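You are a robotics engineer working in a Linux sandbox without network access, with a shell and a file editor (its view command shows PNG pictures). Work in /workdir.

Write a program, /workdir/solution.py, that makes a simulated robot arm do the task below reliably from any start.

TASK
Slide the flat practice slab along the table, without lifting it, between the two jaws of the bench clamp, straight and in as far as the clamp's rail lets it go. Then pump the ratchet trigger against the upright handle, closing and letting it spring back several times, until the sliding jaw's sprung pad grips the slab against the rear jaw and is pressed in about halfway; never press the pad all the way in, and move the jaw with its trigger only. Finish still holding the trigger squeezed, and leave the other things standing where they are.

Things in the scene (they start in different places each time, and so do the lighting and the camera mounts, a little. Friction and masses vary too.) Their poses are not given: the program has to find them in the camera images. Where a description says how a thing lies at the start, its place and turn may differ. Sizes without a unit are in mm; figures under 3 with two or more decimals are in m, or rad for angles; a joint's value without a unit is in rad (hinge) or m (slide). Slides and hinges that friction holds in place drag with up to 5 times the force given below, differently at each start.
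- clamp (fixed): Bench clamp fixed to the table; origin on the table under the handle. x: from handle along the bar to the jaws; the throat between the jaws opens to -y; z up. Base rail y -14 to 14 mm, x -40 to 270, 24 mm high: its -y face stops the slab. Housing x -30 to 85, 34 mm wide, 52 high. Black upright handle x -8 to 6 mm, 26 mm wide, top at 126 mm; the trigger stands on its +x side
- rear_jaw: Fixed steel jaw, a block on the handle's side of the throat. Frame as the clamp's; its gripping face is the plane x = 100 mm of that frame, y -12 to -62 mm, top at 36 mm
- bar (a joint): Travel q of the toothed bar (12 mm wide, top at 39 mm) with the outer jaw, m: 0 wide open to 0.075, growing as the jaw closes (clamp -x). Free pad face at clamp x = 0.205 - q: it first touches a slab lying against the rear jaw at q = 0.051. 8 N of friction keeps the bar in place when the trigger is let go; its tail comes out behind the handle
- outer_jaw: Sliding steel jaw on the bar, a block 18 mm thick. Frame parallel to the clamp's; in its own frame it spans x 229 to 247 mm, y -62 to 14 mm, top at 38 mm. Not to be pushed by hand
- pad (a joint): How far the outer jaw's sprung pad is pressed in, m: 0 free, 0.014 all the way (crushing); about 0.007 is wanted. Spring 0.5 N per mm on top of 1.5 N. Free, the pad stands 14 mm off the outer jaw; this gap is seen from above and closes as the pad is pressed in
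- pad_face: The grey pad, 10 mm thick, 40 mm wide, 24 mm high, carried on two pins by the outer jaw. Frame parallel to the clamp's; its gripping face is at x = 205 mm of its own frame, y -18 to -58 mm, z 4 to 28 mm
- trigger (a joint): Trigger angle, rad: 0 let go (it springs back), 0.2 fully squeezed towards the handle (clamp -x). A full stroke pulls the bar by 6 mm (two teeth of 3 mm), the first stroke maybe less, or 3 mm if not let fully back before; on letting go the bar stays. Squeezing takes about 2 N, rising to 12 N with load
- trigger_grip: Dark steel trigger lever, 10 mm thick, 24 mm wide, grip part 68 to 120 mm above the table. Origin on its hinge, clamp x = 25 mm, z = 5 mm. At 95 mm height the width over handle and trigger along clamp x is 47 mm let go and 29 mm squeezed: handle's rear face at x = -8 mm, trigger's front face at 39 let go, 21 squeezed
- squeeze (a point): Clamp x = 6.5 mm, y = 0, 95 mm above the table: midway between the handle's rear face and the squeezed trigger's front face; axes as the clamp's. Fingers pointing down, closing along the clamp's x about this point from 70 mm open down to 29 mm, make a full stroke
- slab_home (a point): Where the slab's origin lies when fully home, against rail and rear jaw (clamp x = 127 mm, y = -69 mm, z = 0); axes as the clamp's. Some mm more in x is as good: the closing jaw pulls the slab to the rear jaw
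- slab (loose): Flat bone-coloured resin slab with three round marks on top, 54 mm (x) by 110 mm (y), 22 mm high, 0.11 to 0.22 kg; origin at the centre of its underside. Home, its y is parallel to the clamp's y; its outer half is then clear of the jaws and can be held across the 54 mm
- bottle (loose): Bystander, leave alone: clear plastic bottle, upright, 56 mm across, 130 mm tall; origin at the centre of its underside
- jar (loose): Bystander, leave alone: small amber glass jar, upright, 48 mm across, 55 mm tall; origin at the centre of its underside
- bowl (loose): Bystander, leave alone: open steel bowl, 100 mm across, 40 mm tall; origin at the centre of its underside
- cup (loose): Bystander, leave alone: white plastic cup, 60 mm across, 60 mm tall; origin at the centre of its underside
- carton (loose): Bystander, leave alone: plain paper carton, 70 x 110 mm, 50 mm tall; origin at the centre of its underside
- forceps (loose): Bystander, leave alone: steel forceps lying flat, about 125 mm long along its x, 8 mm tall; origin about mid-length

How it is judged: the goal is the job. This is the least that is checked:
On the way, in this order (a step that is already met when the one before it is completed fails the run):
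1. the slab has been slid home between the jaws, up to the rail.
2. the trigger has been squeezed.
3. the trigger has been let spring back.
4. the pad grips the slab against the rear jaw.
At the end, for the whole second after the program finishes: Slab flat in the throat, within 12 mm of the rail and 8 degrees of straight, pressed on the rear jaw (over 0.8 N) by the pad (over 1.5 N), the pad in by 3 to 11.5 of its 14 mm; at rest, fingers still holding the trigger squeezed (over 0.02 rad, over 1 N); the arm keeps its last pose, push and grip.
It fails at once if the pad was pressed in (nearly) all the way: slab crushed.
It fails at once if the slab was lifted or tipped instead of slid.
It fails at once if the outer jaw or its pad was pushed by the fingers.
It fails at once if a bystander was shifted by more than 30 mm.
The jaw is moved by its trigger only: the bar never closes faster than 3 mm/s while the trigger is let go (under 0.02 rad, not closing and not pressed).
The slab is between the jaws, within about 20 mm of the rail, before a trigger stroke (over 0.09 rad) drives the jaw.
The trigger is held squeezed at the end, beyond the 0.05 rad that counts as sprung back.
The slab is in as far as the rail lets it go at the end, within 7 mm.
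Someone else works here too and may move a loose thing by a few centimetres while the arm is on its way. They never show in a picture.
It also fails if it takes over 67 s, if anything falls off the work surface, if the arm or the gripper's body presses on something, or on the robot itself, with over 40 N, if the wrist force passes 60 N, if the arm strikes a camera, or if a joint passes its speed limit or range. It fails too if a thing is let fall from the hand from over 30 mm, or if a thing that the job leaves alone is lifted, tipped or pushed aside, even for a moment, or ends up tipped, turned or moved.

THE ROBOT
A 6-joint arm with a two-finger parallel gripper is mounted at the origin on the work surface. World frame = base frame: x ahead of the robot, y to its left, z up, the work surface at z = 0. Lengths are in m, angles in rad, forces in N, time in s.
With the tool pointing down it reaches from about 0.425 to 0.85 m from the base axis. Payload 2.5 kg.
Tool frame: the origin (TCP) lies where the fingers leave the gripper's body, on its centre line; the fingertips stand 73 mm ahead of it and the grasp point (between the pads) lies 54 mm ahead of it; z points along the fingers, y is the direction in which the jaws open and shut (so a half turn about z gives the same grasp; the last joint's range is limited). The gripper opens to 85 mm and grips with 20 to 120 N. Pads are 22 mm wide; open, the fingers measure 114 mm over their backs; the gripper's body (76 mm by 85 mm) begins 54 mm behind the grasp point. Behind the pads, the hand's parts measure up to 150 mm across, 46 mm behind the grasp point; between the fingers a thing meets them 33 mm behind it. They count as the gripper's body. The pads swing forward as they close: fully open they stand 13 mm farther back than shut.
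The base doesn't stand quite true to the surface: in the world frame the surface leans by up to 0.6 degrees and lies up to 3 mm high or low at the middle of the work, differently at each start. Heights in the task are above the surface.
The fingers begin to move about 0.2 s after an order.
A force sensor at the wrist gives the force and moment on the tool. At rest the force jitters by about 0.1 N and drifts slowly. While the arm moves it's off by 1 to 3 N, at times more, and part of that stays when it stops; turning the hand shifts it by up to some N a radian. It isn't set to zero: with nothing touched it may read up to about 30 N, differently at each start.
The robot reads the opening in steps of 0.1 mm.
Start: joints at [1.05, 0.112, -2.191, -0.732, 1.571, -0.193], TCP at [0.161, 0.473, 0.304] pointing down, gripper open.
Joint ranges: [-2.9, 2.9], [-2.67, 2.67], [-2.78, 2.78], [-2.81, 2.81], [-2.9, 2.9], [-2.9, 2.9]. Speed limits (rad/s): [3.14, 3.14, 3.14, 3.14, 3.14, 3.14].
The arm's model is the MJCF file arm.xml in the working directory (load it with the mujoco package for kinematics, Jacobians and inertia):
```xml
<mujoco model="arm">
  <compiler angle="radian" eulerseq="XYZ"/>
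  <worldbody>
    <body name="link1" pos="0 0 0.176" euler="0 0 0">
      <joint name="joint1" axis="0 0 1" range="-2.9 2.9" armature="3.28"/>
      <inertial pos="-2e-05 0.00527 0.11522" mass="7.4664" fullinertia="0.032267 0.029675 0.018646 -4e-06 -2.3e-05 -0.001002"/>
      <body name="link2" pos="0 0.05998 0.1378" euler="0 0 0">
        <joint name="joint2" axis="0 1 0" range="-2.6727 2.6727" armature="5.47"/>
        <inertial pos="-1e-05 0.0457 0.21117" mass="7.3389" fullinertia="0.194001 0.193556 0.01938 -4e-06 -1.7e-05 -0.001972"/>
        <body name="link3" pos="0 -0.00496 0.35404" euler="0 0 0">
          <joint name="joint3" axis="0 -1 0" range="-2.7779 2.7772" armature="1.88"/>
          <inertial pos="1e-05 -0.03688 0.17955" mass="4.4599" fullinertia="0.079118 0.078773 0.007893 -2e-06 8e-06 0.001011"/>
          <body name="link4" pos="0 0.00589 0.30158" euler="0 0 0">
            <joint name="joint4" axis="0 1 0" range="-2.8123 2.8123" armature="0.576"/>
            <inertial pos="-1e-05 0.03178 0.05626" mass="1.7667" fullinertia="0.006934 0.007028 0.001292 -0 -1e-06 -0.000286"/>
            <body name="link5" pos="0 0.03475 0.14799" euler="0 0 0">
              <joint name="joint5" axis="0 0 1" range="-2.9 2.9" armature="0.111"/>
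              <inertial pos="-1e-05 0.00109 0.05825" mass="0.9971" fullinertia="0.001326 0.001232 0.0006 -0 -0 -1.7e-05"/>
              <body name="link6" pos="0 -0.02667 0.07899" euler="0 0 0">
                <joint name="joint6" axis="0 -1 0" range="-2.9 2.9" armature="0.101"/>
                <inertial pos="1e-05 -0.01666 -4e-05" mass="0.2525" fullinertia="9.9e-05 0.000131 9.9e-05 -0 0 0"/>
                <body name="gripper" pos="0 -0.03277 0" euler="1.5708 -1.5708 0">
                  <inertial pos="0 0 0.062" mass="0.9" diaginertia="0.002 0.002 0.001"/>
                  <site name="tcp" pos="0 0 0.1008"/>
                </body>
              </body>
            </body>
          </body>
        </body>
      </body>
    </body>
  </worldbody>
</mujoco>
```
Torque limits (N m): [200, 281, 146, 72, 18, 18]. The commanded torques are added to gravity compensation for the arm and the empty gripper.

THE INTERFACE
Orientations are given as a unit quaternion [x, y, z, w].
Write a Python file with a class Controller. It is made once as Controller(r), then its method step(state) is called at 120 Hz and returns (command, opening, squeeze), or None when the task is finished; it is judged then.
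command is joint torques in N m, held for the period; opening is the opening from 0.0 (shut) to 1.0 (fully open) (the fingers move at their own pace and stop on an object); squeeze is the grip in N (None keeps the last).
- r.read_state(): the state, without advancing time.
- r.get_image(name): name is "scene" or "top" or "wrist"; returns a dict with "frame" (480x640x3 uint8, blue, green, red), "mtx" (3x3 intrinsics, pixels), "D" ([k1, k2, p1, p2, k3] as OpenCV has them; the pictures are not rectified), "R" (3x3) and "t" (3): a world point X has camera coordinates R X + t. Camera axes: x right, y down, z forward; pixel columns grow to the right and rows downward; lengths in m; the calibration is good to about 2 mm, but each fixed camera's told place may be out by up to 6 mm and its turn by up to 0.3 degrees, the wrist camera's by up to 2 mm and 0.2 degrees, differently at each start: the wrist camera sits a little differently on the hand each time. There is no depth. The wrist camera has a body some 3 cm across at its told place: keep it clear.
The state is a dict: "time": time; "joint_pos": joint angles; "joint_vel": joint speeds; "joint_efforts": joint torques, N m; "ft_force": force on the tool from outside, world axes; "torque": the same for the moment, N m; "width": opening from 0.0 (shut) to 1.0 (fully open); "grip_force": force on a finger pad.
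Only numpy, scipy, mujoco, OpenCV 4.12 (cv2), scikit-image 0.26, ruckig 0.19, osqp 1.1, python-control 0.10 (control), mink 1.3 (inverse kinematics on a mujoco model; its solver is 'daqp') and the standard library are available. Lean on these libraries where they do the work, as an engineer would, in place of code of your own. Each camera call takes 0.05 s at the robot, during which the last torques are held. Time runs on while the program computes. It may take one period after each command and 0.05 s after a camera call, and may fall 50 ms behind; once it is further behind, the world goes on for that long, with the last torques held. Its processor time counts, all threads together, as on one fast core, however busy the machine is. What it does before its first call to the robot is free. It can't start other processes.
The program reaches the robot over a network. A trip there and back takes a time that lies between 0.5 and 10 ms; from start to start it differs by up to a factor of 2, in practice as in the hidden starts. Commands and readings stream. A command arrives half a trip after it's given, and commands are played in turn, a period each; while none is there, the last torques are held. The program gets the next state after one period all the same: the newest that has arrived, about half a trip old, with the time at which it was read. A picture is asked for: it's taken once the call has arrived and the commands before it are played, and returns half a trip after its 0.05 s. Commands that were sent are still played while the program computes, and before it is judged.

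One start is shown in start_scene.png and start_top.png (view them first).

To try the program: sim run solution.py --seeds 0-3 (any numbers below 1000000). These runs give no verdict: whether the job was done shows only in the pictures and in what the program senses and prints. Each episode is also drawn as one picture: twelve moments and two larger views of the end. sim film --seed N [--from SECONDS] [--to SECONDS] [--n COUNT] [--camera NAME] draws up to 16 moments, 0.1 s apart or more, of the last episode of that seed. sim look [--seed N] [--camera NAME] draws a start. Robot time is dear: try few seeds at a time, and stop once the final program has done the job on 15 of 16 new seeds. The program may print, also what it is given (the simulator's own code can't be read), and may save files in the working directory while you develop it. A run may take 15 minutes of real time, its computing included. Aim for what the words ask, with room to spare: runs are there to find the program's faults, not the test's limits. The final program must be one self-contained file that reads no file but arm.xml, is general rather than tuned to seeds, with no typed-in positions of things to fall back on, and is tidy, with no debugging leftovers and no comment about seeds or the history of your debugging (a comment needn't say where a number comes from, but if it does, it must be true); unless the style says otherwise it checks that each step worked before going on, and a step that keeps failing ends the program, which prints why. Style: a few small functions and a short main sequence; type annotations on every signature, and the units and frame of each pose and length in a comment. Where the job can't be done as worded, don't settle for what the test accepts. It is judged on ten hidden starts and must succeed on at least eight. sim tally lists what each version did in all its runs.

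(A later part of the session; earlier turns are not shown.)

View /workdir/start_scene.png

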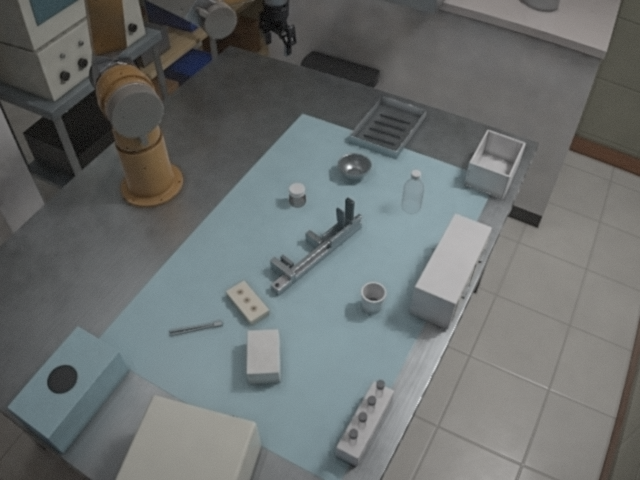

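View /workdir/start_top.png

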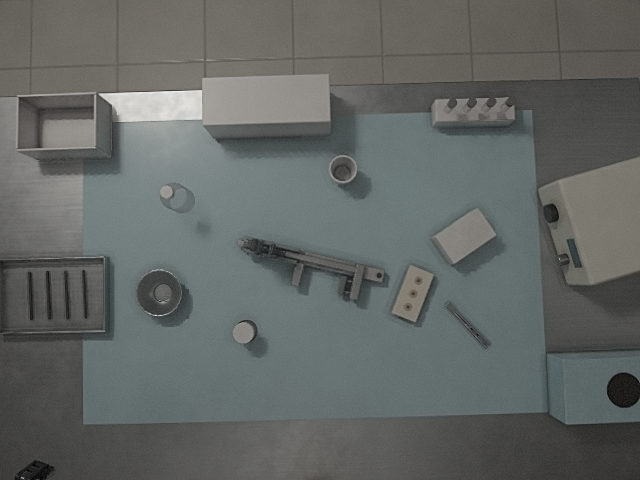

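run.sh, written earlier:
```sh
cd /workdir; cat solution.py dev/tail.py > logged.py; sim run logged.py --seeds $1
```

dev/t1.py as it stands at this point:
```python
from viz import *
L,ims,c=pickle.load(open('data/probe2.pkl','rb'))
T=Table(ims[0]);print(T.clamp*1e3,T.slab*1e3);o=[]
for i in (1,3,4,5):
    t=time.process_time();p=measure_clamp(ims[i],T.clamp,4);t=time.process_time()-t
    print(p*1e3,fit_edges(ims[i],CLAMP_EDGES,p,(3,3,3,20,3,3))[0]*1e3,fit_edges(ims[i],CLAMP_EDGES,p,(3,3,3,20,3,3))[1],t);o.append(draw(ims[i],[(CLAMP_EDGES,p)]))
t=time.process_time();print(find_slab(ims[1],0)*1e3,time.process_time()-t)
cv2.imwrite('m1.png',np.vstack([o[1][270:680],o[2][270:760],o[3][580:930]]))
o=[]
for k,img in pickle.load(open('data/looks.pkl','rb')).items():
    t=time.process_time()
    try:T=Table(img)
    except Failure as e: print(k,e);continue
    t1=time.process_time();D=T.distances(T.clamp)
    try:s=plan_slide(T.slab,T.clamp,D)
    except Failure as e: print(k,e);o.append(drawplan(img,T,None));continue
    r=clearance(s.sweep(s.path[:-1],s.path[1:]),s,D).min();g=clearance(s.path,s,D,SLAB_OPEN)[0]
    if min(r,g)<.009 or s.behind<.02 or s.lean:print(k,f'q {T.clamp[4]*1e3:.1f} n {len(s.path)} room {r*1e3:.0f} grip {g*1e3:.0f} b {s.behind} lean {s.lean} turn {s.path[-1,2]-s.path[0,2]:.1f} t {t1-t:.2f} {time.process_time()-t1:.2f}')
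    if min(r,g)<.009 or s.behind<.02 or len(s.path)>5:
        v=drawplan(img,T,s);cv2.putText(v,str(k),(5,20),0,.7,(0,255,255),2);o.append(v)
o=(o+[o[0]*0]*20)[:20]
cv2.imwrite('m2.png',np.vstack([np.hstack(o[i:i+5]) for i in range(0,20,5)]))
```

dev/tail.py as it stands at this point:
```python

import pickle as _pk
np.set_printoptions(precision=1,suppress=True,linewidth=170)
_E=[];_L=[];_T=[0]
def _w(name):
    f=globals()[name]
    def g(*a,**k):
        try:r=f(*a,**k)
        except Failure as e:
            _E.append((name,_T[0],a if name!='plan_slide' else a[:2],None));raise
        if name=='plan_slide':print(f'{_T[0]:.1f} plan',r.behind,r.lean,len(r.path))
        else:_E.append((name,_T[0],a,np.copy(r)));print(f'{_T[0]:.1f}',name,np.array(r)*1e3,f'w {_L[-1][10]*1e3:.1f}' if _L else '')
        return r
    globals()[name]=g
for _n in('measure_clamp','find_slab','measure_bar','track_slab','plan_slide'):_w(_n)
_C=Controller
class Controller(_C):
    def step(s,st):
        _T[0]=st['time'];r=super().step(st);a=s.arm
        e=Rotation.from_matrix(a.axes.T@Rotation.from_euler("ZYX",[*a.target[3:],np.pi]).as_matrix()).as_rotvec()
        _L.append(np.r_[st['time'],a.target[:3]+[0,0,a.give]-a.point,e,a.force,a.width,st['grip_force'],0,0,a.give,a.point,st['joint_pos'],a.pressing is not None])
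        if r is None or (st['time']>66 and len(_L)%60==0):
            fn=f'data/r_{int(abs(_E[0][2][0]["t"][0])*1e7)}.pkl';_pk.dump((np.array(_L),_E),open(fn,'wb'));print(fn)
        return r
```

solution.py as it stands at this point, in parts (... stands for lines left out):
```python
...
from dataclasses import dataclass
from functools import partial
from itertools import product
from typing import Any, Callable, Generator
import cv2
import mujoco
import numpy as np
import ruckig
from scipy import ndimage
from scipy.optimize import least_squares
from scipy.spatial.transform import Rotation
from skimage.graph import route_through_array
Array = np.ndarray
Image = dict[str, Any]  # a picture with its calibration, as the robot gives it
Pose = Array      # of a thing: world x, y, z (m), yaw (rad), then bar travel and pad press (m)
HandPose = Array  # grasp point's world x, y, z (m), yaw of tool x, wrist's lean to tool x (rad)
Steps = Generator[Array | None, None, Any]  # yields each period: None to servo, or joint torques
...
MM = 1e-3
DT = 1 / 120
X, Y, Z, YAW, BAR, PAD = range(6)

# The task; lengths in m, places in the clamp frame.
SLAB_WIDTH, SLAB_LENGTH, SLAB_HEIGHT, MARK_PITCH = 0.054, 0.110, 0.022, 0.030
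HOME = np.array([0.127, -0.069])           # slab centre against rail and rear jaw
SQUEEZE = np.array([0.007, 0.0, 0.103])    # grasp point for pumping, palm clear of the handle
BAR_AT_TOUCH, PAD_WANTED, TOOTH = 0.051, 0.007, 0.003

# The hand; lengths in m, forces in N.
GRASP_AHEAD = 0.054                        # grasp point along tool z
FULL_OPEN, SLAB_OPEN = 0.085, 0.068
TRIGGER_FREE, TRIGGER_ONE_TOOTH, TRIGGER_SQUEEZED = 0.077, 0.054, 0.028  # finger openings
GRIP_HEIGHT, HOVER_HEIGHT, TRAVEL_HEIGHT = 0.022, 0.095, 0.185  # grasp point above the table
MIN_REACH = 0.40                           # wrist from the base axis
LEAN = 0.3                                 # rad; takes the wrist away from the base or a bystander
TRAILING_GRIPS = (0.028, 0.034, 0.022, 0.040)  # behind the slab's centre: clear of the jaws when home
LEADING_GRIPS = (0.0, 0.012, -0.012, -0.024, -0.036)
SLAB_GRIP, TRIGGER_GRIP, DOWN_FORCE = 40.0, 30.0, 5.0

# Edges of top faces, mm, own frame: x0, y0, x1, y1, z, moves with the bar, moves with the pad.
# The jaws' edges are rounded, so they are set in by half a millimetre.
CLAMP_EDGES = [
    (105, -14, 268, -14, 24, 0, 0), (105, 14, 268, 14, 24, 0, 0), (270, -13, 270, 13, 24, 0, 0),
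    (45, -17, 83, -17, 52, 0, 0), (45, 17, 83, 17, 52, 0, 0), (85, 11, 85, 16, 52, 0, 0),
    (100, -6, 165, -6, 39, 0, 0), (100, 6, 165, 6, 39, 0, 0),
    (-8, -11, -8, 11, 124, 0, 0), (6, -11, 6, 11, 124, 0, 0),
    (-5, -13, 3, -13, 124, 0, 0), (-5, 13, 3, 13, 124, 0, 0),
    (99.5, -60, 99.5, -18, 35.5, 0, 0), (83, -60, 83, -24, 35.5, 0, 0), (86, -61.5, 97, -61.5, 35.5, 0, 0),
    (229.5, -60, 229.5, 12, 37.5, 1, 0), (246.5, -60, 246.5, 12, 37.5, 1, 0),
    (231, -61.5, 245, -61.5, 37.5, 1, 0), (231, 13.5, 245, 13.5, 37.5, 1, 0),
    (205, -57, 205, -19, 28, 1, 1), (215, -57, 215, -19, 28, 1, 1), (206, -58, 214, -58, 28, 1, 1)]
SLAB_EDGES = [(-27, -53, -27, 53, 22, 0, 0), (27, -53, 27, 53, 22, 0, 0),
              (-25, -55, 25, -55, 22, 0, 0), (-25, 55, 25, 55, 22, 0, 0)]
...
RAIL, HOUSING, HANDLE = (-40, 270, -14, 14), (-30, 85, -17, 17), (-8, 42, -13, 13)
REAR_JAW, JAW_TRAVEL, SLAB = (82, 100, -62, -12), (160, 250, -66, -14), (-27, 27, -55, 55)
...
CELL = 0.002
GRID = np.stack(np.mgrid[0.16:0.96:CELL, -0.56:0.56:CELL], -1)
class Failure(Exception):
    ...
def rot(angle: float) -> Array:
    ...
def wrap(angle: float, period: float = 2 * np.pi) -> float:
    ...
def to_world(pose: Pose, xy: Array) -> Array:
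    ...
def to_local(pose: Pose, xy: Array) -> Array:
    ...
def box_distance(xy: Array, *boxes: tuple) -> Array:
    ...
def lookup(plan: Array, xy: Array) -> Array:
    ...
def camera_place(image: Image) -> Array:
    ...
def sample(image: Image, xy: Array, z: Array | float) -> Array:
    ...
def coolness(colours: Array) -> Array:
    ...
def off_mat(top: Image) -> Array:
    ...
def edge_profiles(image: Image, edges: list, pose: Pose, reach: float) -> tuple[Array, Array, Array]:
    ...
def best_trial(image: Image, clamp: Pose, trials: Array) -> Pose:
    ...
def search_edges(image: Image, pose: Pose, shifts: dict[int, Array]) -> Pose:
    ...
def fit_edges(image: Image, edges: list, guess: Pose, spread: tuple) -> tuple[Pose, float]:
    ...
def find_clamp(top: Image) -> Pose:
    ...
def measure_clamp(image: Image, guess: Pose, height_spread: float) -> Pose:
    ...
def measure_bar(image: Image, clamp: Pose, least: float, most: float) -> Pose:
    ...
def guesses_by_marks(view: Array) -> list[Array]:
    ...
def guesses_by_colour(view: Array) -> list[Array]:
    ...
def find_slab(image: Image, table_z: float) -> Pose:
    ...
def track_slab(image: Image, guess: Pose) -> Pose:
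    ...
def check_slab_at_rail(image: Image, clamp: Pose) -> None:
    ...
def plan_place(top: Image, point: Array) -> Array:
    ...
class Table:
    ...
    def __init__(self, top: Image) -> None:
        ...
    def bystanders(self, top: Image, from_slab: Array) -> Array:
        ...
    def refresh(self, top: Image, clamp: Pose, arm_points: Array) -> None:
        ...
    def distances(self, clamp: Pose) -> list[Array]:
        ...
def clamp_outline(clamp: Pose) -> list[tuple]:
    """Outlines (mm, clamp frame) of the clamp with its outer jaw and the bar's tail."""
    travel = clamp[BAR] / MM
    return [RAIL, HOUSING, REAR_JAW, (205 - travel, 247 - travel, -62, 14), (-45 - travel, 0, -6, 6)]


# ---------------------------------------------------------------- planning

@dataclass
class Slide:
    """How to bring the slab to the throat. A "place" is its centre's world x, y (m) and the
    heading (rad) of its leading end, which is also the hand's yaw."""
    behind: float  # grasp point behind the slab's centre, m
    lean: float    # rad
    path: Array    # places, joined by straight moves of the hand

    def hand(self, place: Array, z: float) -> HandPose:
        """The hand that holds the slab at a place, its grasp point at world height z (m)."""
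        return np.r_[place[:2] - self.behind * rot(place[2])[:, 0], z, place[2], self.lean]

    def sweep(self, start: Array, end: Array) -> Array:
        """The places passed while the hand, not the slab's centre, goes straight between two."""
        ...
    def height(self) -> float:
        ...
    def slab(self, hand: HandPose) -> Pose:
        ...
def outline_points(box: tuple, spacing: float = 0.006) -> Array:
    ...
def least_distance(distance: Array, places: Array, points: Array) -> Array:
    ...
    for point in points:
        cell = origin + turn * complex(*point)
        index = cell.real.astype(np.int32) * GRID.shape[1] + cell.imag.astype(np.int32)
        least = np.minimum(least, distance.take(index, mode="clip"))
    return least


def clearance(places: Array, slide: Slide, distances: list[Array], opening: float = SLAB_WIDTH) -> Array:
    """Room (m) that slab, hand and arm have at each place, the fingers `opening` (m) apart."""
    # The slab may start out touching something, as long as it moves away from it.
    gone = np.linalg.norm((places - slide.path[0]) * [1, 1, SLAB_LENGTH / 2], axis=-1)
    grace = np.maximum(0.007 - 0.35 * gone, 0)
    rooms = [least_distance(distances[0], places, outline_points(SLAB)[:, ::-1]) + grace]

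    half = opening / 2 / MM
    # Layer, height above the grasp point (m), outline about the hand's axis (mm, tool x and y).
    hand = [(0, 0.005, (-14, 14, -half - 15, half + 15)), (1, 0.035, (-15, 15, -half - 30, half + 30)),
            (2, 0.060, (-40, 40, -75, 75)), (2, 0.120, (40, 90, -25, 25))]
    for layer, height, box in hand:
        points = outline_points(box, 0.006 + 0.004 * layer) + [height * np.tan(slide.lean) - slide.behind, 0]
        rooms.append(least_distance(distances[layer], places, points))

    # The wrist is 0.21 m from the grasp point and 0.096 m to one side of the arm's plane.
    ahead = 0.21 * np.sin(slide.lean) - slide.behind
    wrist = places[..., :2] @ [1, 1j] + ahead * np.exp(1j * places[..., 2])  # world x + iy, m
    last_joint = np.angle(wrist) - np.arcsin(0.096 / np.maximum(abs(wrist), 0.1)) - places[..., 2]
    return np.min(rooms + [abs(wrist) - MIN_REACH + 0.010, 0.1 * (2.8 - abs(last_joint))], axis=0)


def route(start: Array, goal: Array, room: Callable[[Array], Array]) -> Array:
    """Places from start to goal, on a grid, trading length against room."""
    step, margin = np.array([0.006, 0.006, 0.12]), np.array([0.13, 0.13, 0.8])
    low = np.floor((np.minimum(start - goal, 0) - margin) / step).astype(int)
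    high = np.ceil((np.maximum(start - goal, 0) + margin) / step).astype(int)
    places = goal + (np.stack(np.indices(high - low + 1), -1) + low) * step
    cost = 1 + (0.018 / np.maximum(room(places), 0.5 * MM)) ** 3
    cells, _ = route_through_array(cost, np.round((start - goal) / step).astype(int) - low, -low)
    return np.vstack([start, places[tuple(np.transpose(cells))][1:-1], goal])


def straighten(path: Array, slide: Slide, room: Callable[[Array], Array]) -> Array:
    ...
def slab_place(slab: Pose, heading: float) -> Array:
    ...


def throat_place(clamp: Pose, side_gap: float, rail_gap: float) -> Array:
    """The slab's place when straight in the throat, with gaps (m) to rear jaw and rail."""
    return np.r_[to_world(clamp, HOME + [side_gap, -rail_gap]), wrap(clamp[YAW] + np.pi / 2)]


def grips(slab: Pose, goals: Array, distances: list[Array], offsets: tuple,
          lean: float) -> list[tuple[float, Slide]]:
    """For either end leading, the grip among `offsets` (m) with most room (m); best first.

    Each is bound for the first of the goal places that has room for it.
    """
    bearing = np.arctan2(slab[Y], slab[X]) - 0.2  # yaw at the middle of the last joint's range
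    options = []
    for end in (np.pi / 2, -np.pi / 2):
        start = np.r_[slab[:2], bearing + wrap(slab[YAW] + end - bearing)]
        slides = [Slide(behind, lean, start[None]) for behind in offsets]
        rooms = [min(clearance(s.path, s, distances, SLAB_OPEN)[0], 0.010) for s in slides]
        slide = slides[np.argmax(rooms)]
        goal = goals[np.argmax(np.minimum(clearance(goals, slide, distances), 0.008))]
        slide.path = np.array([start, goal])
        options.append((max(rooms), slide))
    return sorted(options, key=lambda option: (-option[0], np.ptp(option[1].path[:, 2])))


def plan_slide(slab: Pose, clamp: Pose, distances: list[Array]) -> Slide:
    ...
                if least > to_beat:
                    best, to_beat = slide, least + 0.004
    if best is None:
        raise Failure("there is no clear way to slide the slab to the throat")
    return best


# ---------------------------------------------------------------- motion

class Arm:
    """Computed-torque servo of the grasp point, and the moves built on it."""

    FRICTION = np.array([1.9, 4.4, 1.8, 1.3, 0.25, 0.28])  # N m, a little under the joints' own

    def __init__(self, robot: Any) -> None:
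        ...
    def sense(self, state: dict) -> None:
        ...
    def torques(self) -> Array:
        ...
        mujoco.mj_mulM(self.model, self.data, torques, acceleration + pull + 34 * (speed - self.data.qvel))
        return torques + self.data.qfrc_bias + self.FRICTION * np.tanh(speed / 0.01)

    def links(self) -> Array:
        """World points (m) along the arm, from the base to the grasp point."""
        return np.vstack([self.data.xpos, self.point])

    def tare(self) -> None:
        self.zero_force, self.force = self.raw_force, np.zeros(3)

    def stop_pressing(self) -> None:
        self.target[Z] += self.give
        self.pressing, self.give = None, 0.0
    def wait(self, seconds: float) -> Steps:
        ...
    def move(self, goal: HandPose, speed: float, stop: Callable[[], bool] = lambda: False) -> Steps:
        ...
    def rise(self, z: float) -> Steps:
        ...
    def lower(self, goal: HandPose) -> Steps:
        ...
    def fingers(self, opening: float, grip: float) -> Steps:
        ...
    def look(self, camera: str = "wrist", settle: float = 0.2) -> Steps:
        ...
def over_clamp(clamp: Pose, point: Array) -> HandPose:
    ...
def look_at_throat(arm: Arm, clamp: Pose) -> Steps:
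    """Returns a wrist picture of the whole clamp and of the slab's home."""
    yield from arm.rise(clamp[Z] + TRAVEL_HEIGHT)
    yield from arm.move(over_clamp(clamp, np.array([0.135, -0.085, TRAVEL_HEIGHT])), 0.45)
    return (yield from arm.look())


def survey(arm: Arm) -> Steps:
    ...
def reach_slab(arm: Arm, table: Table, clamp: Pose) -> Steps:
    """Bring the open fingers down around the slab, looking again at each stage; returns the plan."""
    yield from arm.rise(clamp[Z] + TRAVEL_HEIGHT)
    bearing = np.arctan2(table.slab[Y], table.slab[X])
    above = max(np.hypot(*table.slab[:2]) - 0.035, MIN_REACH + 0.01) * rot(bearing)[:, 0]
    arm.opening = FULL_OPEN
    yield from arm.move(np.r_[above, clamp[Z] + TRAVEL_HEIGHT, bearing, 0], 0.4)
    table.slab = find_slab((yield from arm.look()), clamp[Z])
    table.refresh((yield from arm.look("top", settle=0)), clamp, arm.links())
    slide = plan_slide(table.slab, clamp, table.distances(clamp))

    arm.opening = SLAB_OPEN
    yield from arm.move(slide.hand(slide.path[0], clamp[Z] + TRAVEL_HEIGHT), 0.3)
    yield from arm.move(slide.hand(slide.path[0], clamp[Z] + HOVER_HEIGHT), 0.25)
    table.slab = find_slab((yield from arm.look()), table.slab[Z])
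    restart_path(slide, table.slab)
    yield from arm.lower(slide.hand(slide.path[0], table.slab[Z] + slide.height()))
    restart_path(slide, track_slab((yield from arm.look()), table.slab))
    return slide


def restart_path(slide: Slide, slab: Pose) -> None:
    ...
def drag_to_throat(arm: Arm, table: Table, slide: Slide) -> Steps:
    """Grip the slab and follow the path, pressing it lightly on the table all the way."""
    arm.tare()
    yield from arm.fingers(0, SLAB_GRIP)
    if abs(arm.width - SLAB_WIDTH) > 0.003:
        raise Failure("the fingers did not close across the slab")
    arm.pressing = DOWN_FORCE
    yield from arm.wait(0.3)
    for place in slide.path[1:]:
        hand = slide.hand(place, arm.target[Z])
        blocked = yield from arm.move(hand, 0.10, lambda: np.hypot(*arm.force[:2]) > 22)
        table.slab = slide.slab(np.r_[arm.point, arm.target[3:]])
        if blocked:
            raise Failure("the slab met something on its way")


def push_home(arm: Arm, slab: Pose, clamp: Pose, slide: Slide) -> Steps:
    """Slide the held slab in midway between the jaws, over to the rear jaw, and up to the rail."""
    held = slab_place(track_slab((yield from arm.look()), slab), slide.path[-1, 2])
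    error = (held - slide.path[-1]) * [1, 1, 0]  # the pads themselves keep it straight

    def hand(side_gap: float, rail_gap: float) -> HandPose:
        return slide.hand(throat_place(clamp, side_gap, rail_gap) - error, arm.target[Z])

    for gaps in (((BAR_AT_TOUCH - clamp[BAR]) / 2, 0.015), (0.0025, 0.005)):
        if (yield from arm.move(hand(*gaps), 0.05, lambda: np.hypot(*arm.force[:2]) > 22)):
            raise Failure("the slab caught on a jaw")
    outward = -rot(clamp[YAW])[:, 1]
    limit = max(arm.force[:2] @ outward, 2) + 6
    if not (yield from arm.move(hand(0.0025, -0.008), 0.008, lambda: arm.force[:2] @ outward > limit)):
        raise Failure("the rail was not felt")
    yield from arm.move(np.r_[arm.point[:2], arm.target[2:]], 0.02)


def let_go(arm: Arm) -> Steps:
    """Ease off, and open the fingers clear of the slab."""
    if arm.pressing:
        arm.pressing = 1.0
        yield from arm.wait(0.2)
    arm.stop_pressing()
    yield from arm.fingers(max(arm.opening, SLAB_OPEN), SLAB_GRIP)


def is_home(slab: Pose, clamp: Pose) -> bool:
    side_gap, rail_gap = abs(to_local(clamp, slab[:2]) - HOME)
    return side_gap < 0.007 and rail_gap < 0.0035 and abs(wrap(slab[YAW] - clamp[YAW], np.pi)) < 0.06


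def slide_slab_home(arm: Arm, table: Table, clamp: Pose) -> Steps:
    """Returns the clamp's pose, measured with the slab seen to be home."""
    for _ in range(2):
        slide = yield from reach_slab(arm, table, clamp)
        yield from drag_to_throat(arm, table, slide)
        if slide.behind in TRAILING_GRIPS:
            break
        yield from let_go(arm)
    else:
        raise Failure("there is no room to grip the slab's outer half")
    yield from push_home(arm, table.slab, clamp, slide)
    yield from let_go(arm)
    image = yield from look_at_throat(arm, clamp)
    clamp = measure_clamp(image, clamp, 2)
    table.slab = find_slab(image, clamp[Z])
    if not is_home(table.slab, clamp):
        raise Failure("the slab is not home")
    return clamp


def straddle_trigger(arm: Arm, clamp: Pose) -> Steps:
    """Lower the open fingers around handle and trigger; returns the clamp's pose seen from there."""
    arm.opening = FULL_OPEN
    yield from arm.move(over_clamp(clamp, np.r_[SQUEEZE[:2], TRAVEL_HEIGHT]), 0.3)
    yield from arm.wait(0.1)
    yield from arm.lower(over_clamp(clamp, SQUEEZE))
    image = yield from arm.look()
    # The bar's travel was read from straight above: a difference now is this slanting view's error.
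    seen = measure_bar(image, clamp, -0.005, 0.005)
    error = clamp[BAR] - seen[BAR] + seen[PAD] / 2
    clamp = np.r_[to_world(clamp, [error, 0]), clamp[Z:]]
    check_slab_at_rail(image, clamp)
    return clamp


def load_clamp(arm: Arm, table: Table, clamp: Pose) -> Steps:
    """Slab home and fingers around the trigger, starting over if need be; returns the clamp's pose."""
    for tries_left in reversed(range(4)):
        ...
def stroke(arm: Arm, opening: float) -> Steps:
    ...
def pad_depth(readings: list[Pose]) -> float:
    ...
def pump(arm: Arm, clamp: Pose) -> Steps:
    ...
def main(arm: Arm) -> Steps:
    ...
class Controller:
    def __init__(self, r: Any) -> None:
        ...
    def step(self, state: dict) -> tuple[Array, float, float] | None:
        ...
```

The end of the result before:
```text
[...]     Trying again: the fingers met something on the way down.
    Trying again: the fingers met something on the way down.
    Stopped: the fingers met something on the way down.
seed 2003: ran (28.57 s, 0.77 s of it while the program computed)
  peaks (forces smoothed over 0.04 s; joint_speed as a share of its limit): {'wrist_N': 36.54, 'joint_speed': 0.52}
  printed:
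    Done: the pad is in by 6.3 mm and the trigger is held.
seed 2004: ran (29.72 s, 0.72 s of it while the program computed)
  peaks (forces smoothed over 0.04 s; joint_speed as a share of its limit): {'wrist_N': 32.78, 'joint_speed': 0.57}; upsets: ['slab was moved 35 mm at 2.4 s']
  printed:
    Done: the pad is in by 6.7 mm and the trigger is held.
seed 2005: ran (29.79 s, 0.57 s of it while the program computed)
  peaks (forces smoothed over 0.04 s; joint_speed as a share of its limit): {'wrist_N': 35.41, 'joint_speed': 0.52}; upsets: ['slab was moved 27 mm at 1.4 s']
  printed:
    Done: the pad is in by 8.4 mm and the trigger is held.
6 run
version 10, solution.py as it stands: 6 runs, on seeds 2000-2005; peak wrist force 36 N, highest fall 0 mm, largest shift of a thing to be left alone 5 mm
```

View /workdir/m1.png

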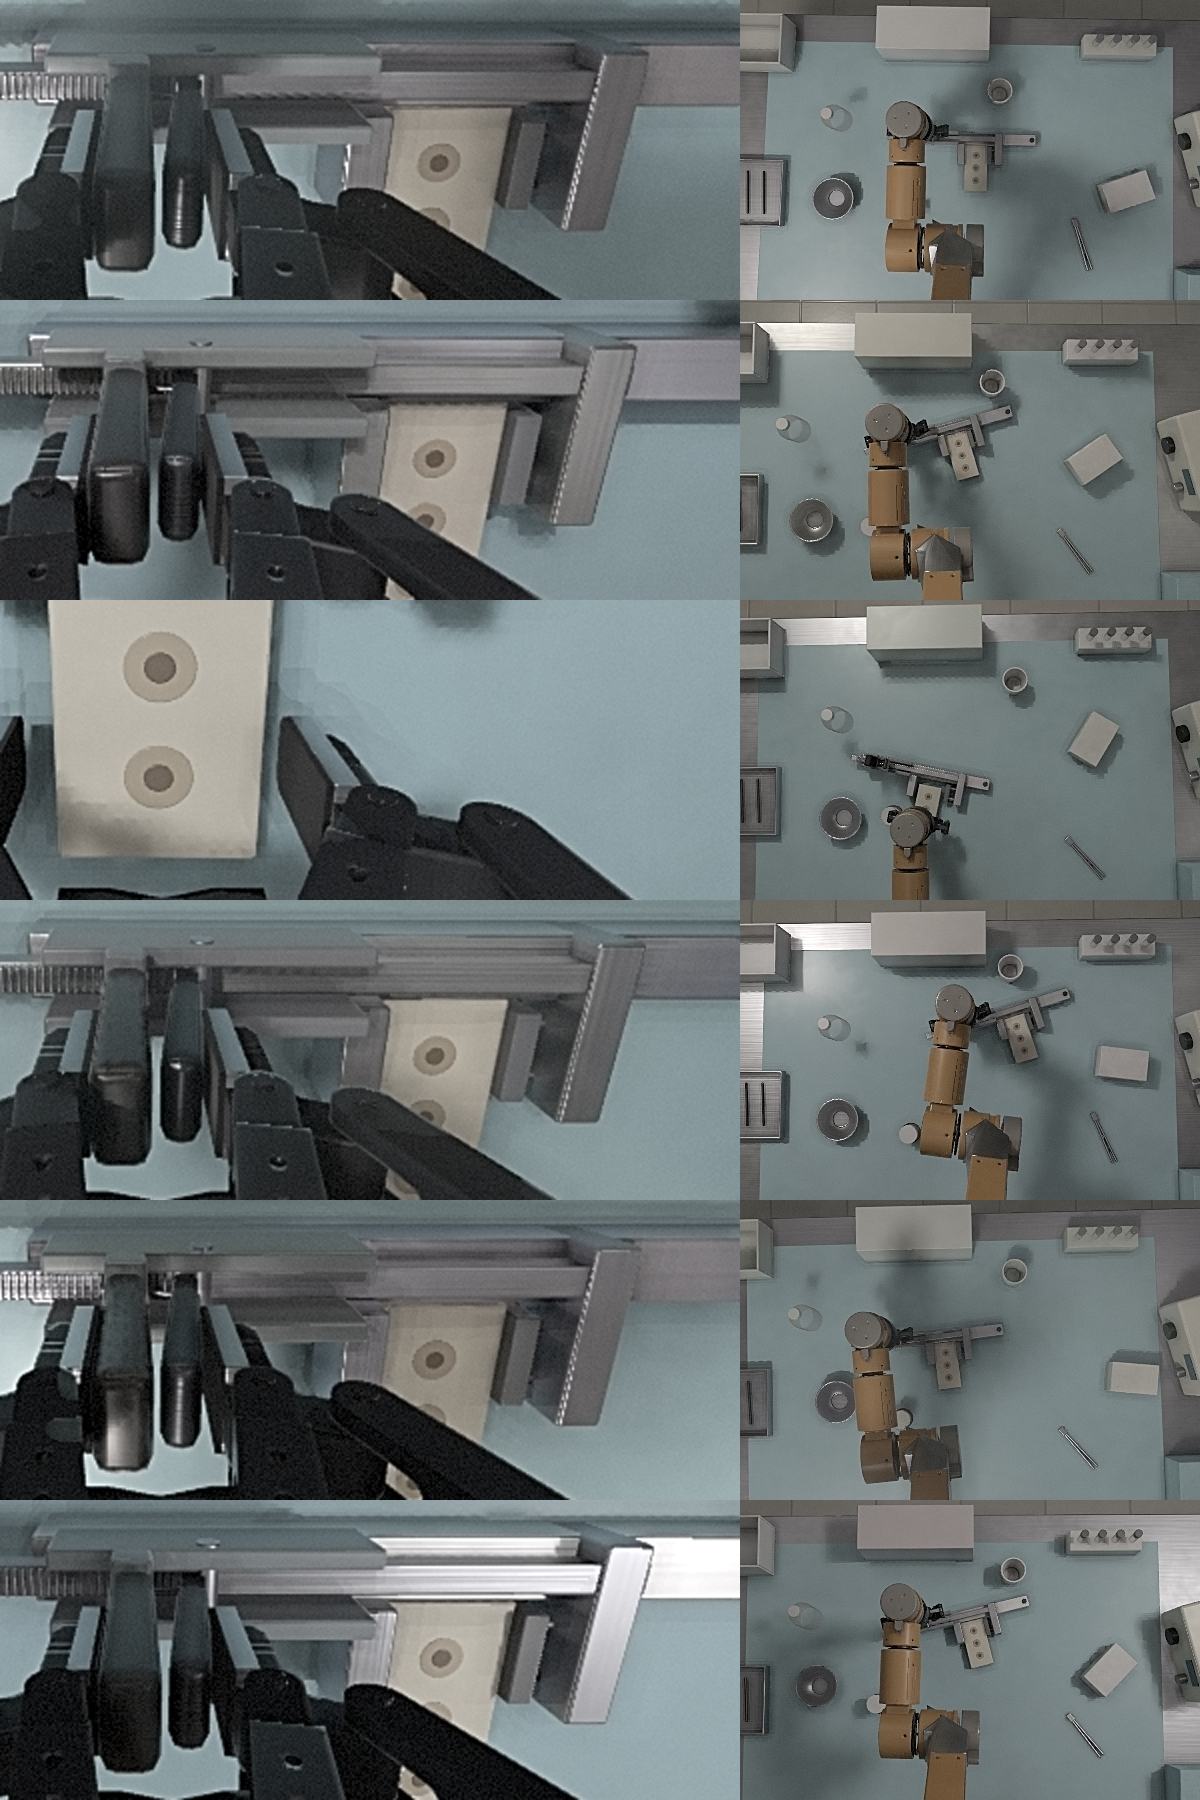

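```bash
cd /workdir; python - <<'E'
s=open('solution.py').read()
def R(a,b):
    global s
    assert a in s,a
    s=s.replace(a,b)
def F(a,b,new):
    global s
    i=s.index(a);j=s.index(b,i);s=s[:i]+new+s[j:]
R("FULL_OPEN, SLAB_OPEN = 0.085, 0.068","FULL_OPEN, SLAB_OPEN, SLAB_LOOSE = 0.085, 0.068, 0.063                   # finger openings")
F("TRAILING_GRIPS = (","SLAB_GRIP,",'''SIDE_GAP = 0.0025                          # left between slab and rear jaw for the pad to take up
# Places of the grasp point behind the slab's centre, m.
OUTER_GRIPS = (0.028, 0.034, 0.022, 0.040)  # clear of the jaws when the slab is home
ANY_GRIPS = OUTER_GRIPS + (0.012, 0.0, -0.012, -0.024, -0.036)
POKE, POKE_READY = 0.066, 0.073            # shut fingers on the slab's end, and just clear of it
''')
F("    behind: float  #","    def hand(self, place",'''    behind: float       # grasp point behind the slab's centre, m
    lean: float         # rad
    path: Array         # places, joined by straight moves of the hand
    keep_hold: bool = False  # whether the hand has room to take the slab all the way home

''')
F("def clearance","    half = opening",'''def hand_room(places: Array, slide: Slide, distances: list[Array], opening: float) -> Array:
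    """Room (m) that hand and arm have at each place, the fingers `opening` (m) apart."""
''')
R("    half = opening / 2 / MM\n","    half, rooms = opening / 2 / MM, []\n")
R("def route(",'''def clearance(places: Array, slide: Slide, distances: list[Array]) -> Array:
    """Room (m) that the held slab, the hand and the arm have at each place."""
    # The slab may start out touching something, as long as it moves away from it.
    gone = np.linalg.norm((places - slide.path[0]) * [1, 1, SLAB_LENGTH / 2], axis=-1)
    grace = np.maximum(0.007 - 0.35 * gone, 0)
    return np.minimum(least_distance(distances[0], places, outline_points(SLAB)[:, ::-1]) + grace,
                      hand_room(places, slide, distances, SLAB_WIDTH))


def route(''')
F("def grips(","# ---------------------------------------------------------------- motion",'''def mid_gap(clamp: Pose) -> float:
    """The gap (m) on either side of a slab midway between rear jaw and pad."""
    return (BAR_AT_TOUCH - clamp[BAR]) / 2


def path_end(slide: Slide, clamp: Pose, distances: list[Array]) -> tuple[Array, float]:
    """The place in the throat where the path should end, and the room (m) for what follows."""
    rail_gaps = (0.058, 0.045, 0.030, 0.015)
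    if slide.keep_hold:  # as far out as may be, with a free run from there
        ends = np.array([throat_place(clamp, mid_gap(clamp), gap) for gap in rail_gaps])
        at_home = hand_room(throat_place(clamp, SIDE_GAP, 0)[None], slide, distances, SLAB_LOOSE)
        rooms = np.minimum(np.minimum.accumulate(clearance(ends[::-1], slide, distances))[::-1], at_home)
    else:  # near the rear jaw and as far in as may be, with room to let go and to poke
        ends = np.array([throat_place(clamp, *gaps) for gaps in product((0.006, mid_gap(clamp)), rail_gaps[::-1])])
        rooms = np.minimum(hand_room(ends, slide, distances, SLAB_LOOSE),
                           hand_room(ends, Slide(POKE_READY, slide.lean, ends), distances, 0))
    best = np.argmax(np.minimum(rooms, 0.007))
    return ends[best], rooms[best]


def grips(slab: Pose, clamp: Pose, distances: list[Array], keep_hold: bool,
          lean: float) -> list[tuple[float, Slide]]:
    """For either end leading, the grip with most room (m) at both ends of the path; best first."""
    bearing = np.arctan2(slab[Y], slab[X]) - 0.2  # yaw at the middle of the last joint's range
    options = []
    for side in (np.pi / 2, -np.pi / 2):
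        start, rated = np.r_[slab[:2], bearing + wrap(slab[YAW] + side - bearing)], []
        for behind in OUTER_GRIPS if keep_hold else ANY_GRIPS:
            slide = Slide(behind, lean, start[None], keep_hold)
            end, room = path_end(slide, clamp, distances)
            slide.path = np.array([start, end])
            rated.append((min(hand_room(slide.path, slide, distances, SLAB_OPEN)[0], room, 0.008), slide))
        options.append(max(rated, key=lambda option: option[0]))
    return sorted(options, key=lambda option: (-option[0], np.ptp(option[1].path[:, 2])))


def plan_slide(slab: Pose, clamp: Pose, distances: list[Array]) -> Slide:
    """Choose a grip and a path to the throat, keeping hold all the way if there is room for that."""
    mouth = throat_place(clamp, mid_gap(clamp), 0.058)
    near_base = min(np.hypot(*mouth[:2]), np.hypot(*slab[:2])) < MIN_REACH + 0.04
    best, to_beat = None, LEAST_ROOM
    for keep_hold, lean in product((True, False), [LEAN] if near_base else [0.0, LEAN]):
        for grip_room, slide in grips(slab, clamp, distances, keep_hold, lean):
            if grip_room > to_beat:
                room = partial(clearance, slide=slide, distances=distances)
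                slide.path = straighten(route(*slide.path, room), slide, room)
                least = min(grip_room, room(slide.sweep(slide.path[:-1], slide.path[1:])).min())
                if least > to_beat:
                    best, to_beat = slide, least + 0.003
    if best is None:
        raise Failure("there is no clear way to slide the slab to the throat")
    return best


''')
R("LEAN = 0.3 ","LEAST_ROOM = 0.003                         # to anything that must not be touched\nLEAN = 0.3 ")
F("def push_home","def let_go",'''def slide_in(arm: Arm, clamp: Pose, slide: Slide, places: list[Array]) -> Steps:
    """Take the slab through places that end 5 mm short of the rail, then on until it is felt."""
    for place in places:
        if (yield from arm.move(slide.hand(place, arm.target[Z]), 0.05, arm.blocked)):
            raise Failure("the slab caught on a jaw")
    inward = rot(clamp[YAW])[:, 1]
    limit = min(arm.force[:2] @ inward, -2) - 6
    beyond = arm.target + np.r_[0.013 * inward, 0, 0, 0]
    if not (yield from arm.move(beyond, 0.008, lambda: arm.force[:2] @ inward < limit)):
        raise Failure("the rail was not felt")
    yield from arm.move(np.r_[arm.point[:2], arm.target[2:]], 0.02)


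def push_home(arm: Arm, slab: Pose, clamp: Pose, slide: Slide) -> Steps:
    """Slide the held slab in midway between the jaws, over to the rear jaw, and up to the rail."""
    held = slab_place(track_slab((yield from arm.look()), slab), slide.path[-1, 2])
    error = (held - slide.path[-1]) * [1, 1, 0]  # the pads themselves keep it straight
    gaps = ((mid_gap(clamp), 0.015), (SIDE_GAP, 0.005))
    yield from slide_in(arm, clamp, slide, [throat_place(clamp, *pair) - error for pair in gaps])


def poke_home(arm: Arm, table: Table, clamp: Pose) -> Steps:
    """Push a slab that lies in the throat up to the rail, with shut fingers on its outer end."""
    side_gap, rail_gap = throat_gaps(table.slab, clamp)
    start, distances = throat_place(clamp, side_gap, rail_gap), table.distances(clamp)
    pokes = [Slide(POKE_READY, lean, start[None]) for lean in (0.0, LEAN)]
    ready = next((p for p in pokes if hand_room(p.path, p, distances, 0)[0] > LEAST_ROOM), None)
    if ready is None:
        raise Failure("there is no room to push the slab's end")
    arm.opening = 0
    yield from arm.move(ready.hand(start, clamp[Z] + TRAVEL_HEIGHT), 0.3)
    yield from arm.move(ready.hand(start, clamp[Z] + HOVER_HEIGHT), 0.25)
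    yield from arm.fingers(0, SLAB_GRIP)
    yield from arm.lower(ready.hand(start, table.slab[Z] + ready.height() + 0.006))  # shut, they are longer
    yield from slide_in(arm, clamp, Slide(POKE, ready.lean, ready.path), [throat_place(clamp, side_gap, 0.005)])
    yield from arm.move(ready.hand(throat_place(clamp, side_gap, 0), arm.target[Z]), 0.05)


''')
R("max(arm.opening, SLAB_OPEN), SLAB_GRIP)","SLAB_LOOSE, SLAB_GRIP)")
F("def let_go","def straddle_trigger",'''def let_go(arm: Arm) -> Steps:
    """If the fingers hold something, ease off and open them clear of it."""
    if arm.pressing:
        arm.pressing = 1.0
        yield from arm.wait(0.2)
        arm.stop_pressing()
    if arm.width > arm.opening + 0.005:
        yield from arm.fingers(min(max(SLAB_LOOSE, arm.width + 0.008), FULL_OPEN), SLAB_GRIP)


def throat_gaps(slab: Pose, clamp: Pose) -> Array:
    """The slab's gaps (m) to the rear jaw and to the rail."""
    return (to_local(clamp, slab[:2]) - HOME) * [1, -1]


def in_throat(slab: Pose, clamp: Pose, within: float) -> bool:
    """Whether the slab is straight, in line with the throat and `within` (m) of the rail."""
    side_gap, rail_gap = throat_gaps(slab, clamp)
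    straight = abs(wrap(slab[YAW] - clamp[YAW], np.pi)) < 0.06
    return straight and -0.003 < side_gap < mid_gap(clamp) + 0.004 and rail_gap < within


def inspect_throat(arm: Arm, table: Table, clamp: Pose) -> Steps:
    """Locate slab and clamp in one picture; returns the clamp's pose."""
    image = yield from look_at_throat(arm, clamp)
    table.slab = find_slab(image, clamp[Z])
    return measure_clamp(image, clamp, 2)


def slide_slab_home(arm: Arm, table: Table, clamp: Pose) -> Steps:
    """Returns the clamp's pose, measured with the slab seen to be home."""
    if not in_throat(table.slab, clamp, 0.040):
        slide = yield from reach_slab(arm, table, clamp)
        yield from drag_to_throat(arm, table, slide)
        if slide.keep_hold:
            yield from push_home(arm, table.slab, clamp, slide)
        yield from let_go(arm)
    clamp = yield from inspect_throat(arm, table, clamp)
    if in_throat(table.slab, clamp, 0.065) and not in_throat(table.slab, clamp, AT_RAIL):
        yield from poke_home(arm, table, clamp)
        clamp = yield from inspect_throat(arm, table, clamp)
    if not in_throat(table.slab, clamp, AT_RAIL):
        raise Failure("the slab is not home")
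    return clamp


''')
R("BAR_AT_TOUCH, PAD_WANTED,","AT_RAIL = 0.0035                           # a gap seen this small counts as none\nBAR_AT_TOUCH, PAD_WANTED,")
R("arm.move(hand, 0.10, lambda: np.hypot(*arm.force[:2]) > 22)","arm.move(hand, 0.10, arm.blocked)")
R("    def tare(self)",'''    def blocked(self) -> bool:
        """Whether the sideways force is far more than sliding takes."""
        return np.hypot(*self.force[:2]) > 22

    def tare(self)''')
R('''    yield from arm.move(over_clamp(clamp, np.array([0.135''','''    arm.opening = FULL_OPEN
    yield from arm.move(over_clamp(clamp, np.array([0.135''')
R("0.45)\n    return (yield from arm.look())","0.45)\n    yield from arm.fingers(FULL_OPEN, SLAB_GRIP)\n    return (yield from arm.look(settle=0))")
R('''    arm.opening = FULL_OPEN
    yield from arm.move(over_clamp(clamp, np.r_[SQ''','''    yield from arm.move(over_clamp(clamp, np.r_[SQ''')
R('''        ends = np.array([throat_place(clamp, *gaps) for gaps in product((0.006, mid_gap(clamp)), rail_gaps[::-1])])
''','''        gaps = product((0.006, mid_gap(clamp)), rail_gaps[::-1])
        ends = np.array([throat_place(clamp, *pair) for pair in gaps])
''')
R('''    yield from slide_in(arm, clamp, Slide(POKE, ready.lean, ready.path), [''','''    touching = Slide(POKE, ready.lean, ready.path)
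    yield from slide_in(arm, clamp, touching, [''')
open('solution.py','w').write(s)
t=open('dev/t1.py').read()
t=t.replace("clearance(s.path,s,D,SLAB_OPEN)","hand_room(s.path,s,D,SLAB_OPEN)").replace("s.behind<.02","not s.keep_hold").replace("b {s.behind}","hold {s.keep_hold} gaps {throat_gaps(s.path[-1],T.clamp)*1e3} b {s.behind}")
open('dev/t1.py','w').write(t)
E
sed -i "s/r.behind,r.lean/r.keep_hold,r.behind,r.lean/" dev/tail.py; python dev/t1.py | tail -n +7; sh dev/run.sh 2001,2002; sim tally | tail -2
```

```text
2 q 22.4 n 2 room 17 grip 75 hold True gaps [14.3 58. ] b 0.028 lean 0.3 turn -0.5 t 0.48 0.33
4 q 32.9 n 6 room 11 grip 15 hold True gaps [ 9. 58.] b 0.028 lean 0.3 turn -1.1 t 0.47 0.54
5 q 18.8 n 5 room 16 grip 53 hold True gaps [16.1 58. ] b 0.028 lean 0.3 turn 1.4 t 0.47 0.54
8 q 21.9 n 3 room 12 grip 15 hold False gaps [14.6 58. ] b 0.034 lean 0.3 turn 1.0 t 0.46 0.39
12 q 33.8 n 6 room 5 grip 20 hold True gaps [ 8.6 58. ] b 0.028 lean 0.3 turn 0.6 t 0.45 0.51
21 q 35.6 n 3 room 5 grip 50 hold True gaps [ 7.7 15. ] b 0.028 lean 0.3 turn -0.8 t 0.52 0.87
25 q 19.5 n 3 room 10 grip 8 hold True gaps [15.7 58. ] b 0.028 lean 0.0 turn -1.0 t 0.49 0.54
27 q 23.5 n 3 room 18 grip 71 hold True gaps [13.8 58. ] b 0.028 lean 0.3 turn 0.6 t 0.49 0.39
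28 there is no clear way to slide the slab to the throat
29 q 18.4 n 4 room 10 grip 76 hold True gaps [16.3 58. ] b 0.028 lean 0.3 turn 1.5 t 0.51 0.49
30 q 25.0 n 4 room 6 grip 28 hold True gaps [13. 15.] b 0.022 lean 0.3 turn -0.4 t 0.48 0.32
32 q 33.0 n 3 room 6 grip 15 hold False gaps [ 6. 45.] b -0.024 lean 0.0 turn -0.1 t 0.62 0.40
34 q 27.3 n 4 room 10 grip 67 hold True gaps [11.8 30. ] b 0.028 lean 0.3 turn -0.5 t 0.49 0.38
40 there is no clear way to slide the slab to the throat
43 q 25.4 n 2 room 16 grip 30 hold True gaps [12.8 58. ] b 0.028 lean 0.3 turn -1.5 t 0.53 0.41
53 q 35.6 n 3 room 5 grip 57 hold True gaps [ 7.7 15. ] b 0.028 lean 0.3 turn -0.7 t 0.53 0.84
58 q 26.0 n 4 room 5 grip 79 hold True gaps [12.5 15. ] b 0.028 lean 0.0 turn -1.3 t 0.41 1.46
seed 2001: ran (29.51 s, 0.72 s of it while the program computed)
  peaks (forces smoothed over 0.04 s; joint_speed as a share of its limit): {'wrist_N': 35.81, 'joint_speed': 0.54}
  printed:
    0.0 measure_clamp [  654.2   117.3    -0.  -1286.5    22.5     0. ] w 85.0
    0.0 find_slab [527.  -38.7  -0.1 562.2   0.    0. ] w 85.0
    2.2 measure_clamp [  653.9   115.5    -4.1 -1295.6    21.2    -0. ] w 85.0
    3.2 find_slab [524.7 -40.3  -2.7 556.5   0.    0. ] w 85.0
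    3.3 plan True 0.028 0.0 2
    5.7 find_slab [526.5 -40.1  -2.8 554.5   0.    0. ] w 68.0
    7.4 track_slab [526.5 -40.1  -2.8 554.4   0.    0. ] w 68.0
    10.1 track_slab [  569.5   -54.1    -2.2 -1306.8     0.      0. ] w 52.8
    15.5 find_slab [ 621.6  -27.9   -3.8 1826.8    0.     0. ] w 85.0
    15.5 measure_clamp [  653.8   115.7    -4.  -1295.2    20.9    -0. ] w 85.0
    18.5 measure_bar [  653.8   115.7    -4.  -1295.2    20.4     1. ] w 85.0
    19.6 measure_bar [  654.1   114.7    -4.  -1295.2    27.      0.8] w 27.6
    21.0 measure_bar [  654.1   114.7    -4.  -1295.2    32.6     0.2] w 27.5
    22.4 measure_bar [  654.1   114.7    -4.  -1295.2    39.1     0.5] w 27.5
    23.8 measure_bar [  654.1   114.7    -4.  -1295.2    45.      0.3] w 27.5
    25.1 measure_bar [  654.1   114.7    -4.  -1295.2    49.8    -0.3] w 27.6
    26.5 measure_bar [  654.1   114.7    -4.  -1295.2    55.9     5.8] w 27.6
    27.6 measure_bar [  654.1   114.7    -4.  -1295.2    60.2    10.2] w 27.7
    Done: the pad is in by 9.8 mm and the trigger is held.
    data/r_418154.pkl
seed 2002: ran (8.87 s, 2.95 s of it while the program computed)
  peaks (forces smoothed over 0.04 s; joint_speed as a share of its limit): {'wrist_N': 2.29, 'joint_speed': 0.42}
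  printed:
    0.0 measure_clamp [  589.    209.3    -0.  -1780.5    33.6    -0. ] w 85.0
    0.0 find_slab [ 482.6 -207.     0.2 2855.6    0.     0. ] w 85.0
    1.9 measure_clamp [  588.7   202.5    -0.3 -1783.5    33.1    -0. ] w 85.0
    3.4 find_slab [ 481.4 -213.6    1.5 2848.6    0.     0. ] w 85.0
    Trying again: there is no clear way to slide the slab to the throat.
    4.7 find_slab [ 481.5 -213.7    1.7 2849.2    0.     0. ] w 85.0
    Trying again: there is no clear way to slide the slab to the throat.
    5.7 find_slab [ 481.5 -213.6    1.7 2849.6    0.     0. ] w 85.0
    Trying again: there is no clear way to slide the slab to the throat.
    6.7 find_slab [ 481.5 -213.7    1.7 2849.3    0.     0. ] w 85.0
    Stopped: there is no clear way to slide the slab to the throat.
    data/r_37382.pkl
seed 2001 drawn, picture: /workdir/pics/film_34_2001.png
seed 2002 drawn, picture: /workdir/pics/film_34_2002.png
2 run
version 11, logged.py: 2 runs, on seeds 2001-2002; peak wrist force 36 N, highest fall 0 mm, largest shift of a thing to be left alone 0 mm
The program as it stands hasn't run.
```

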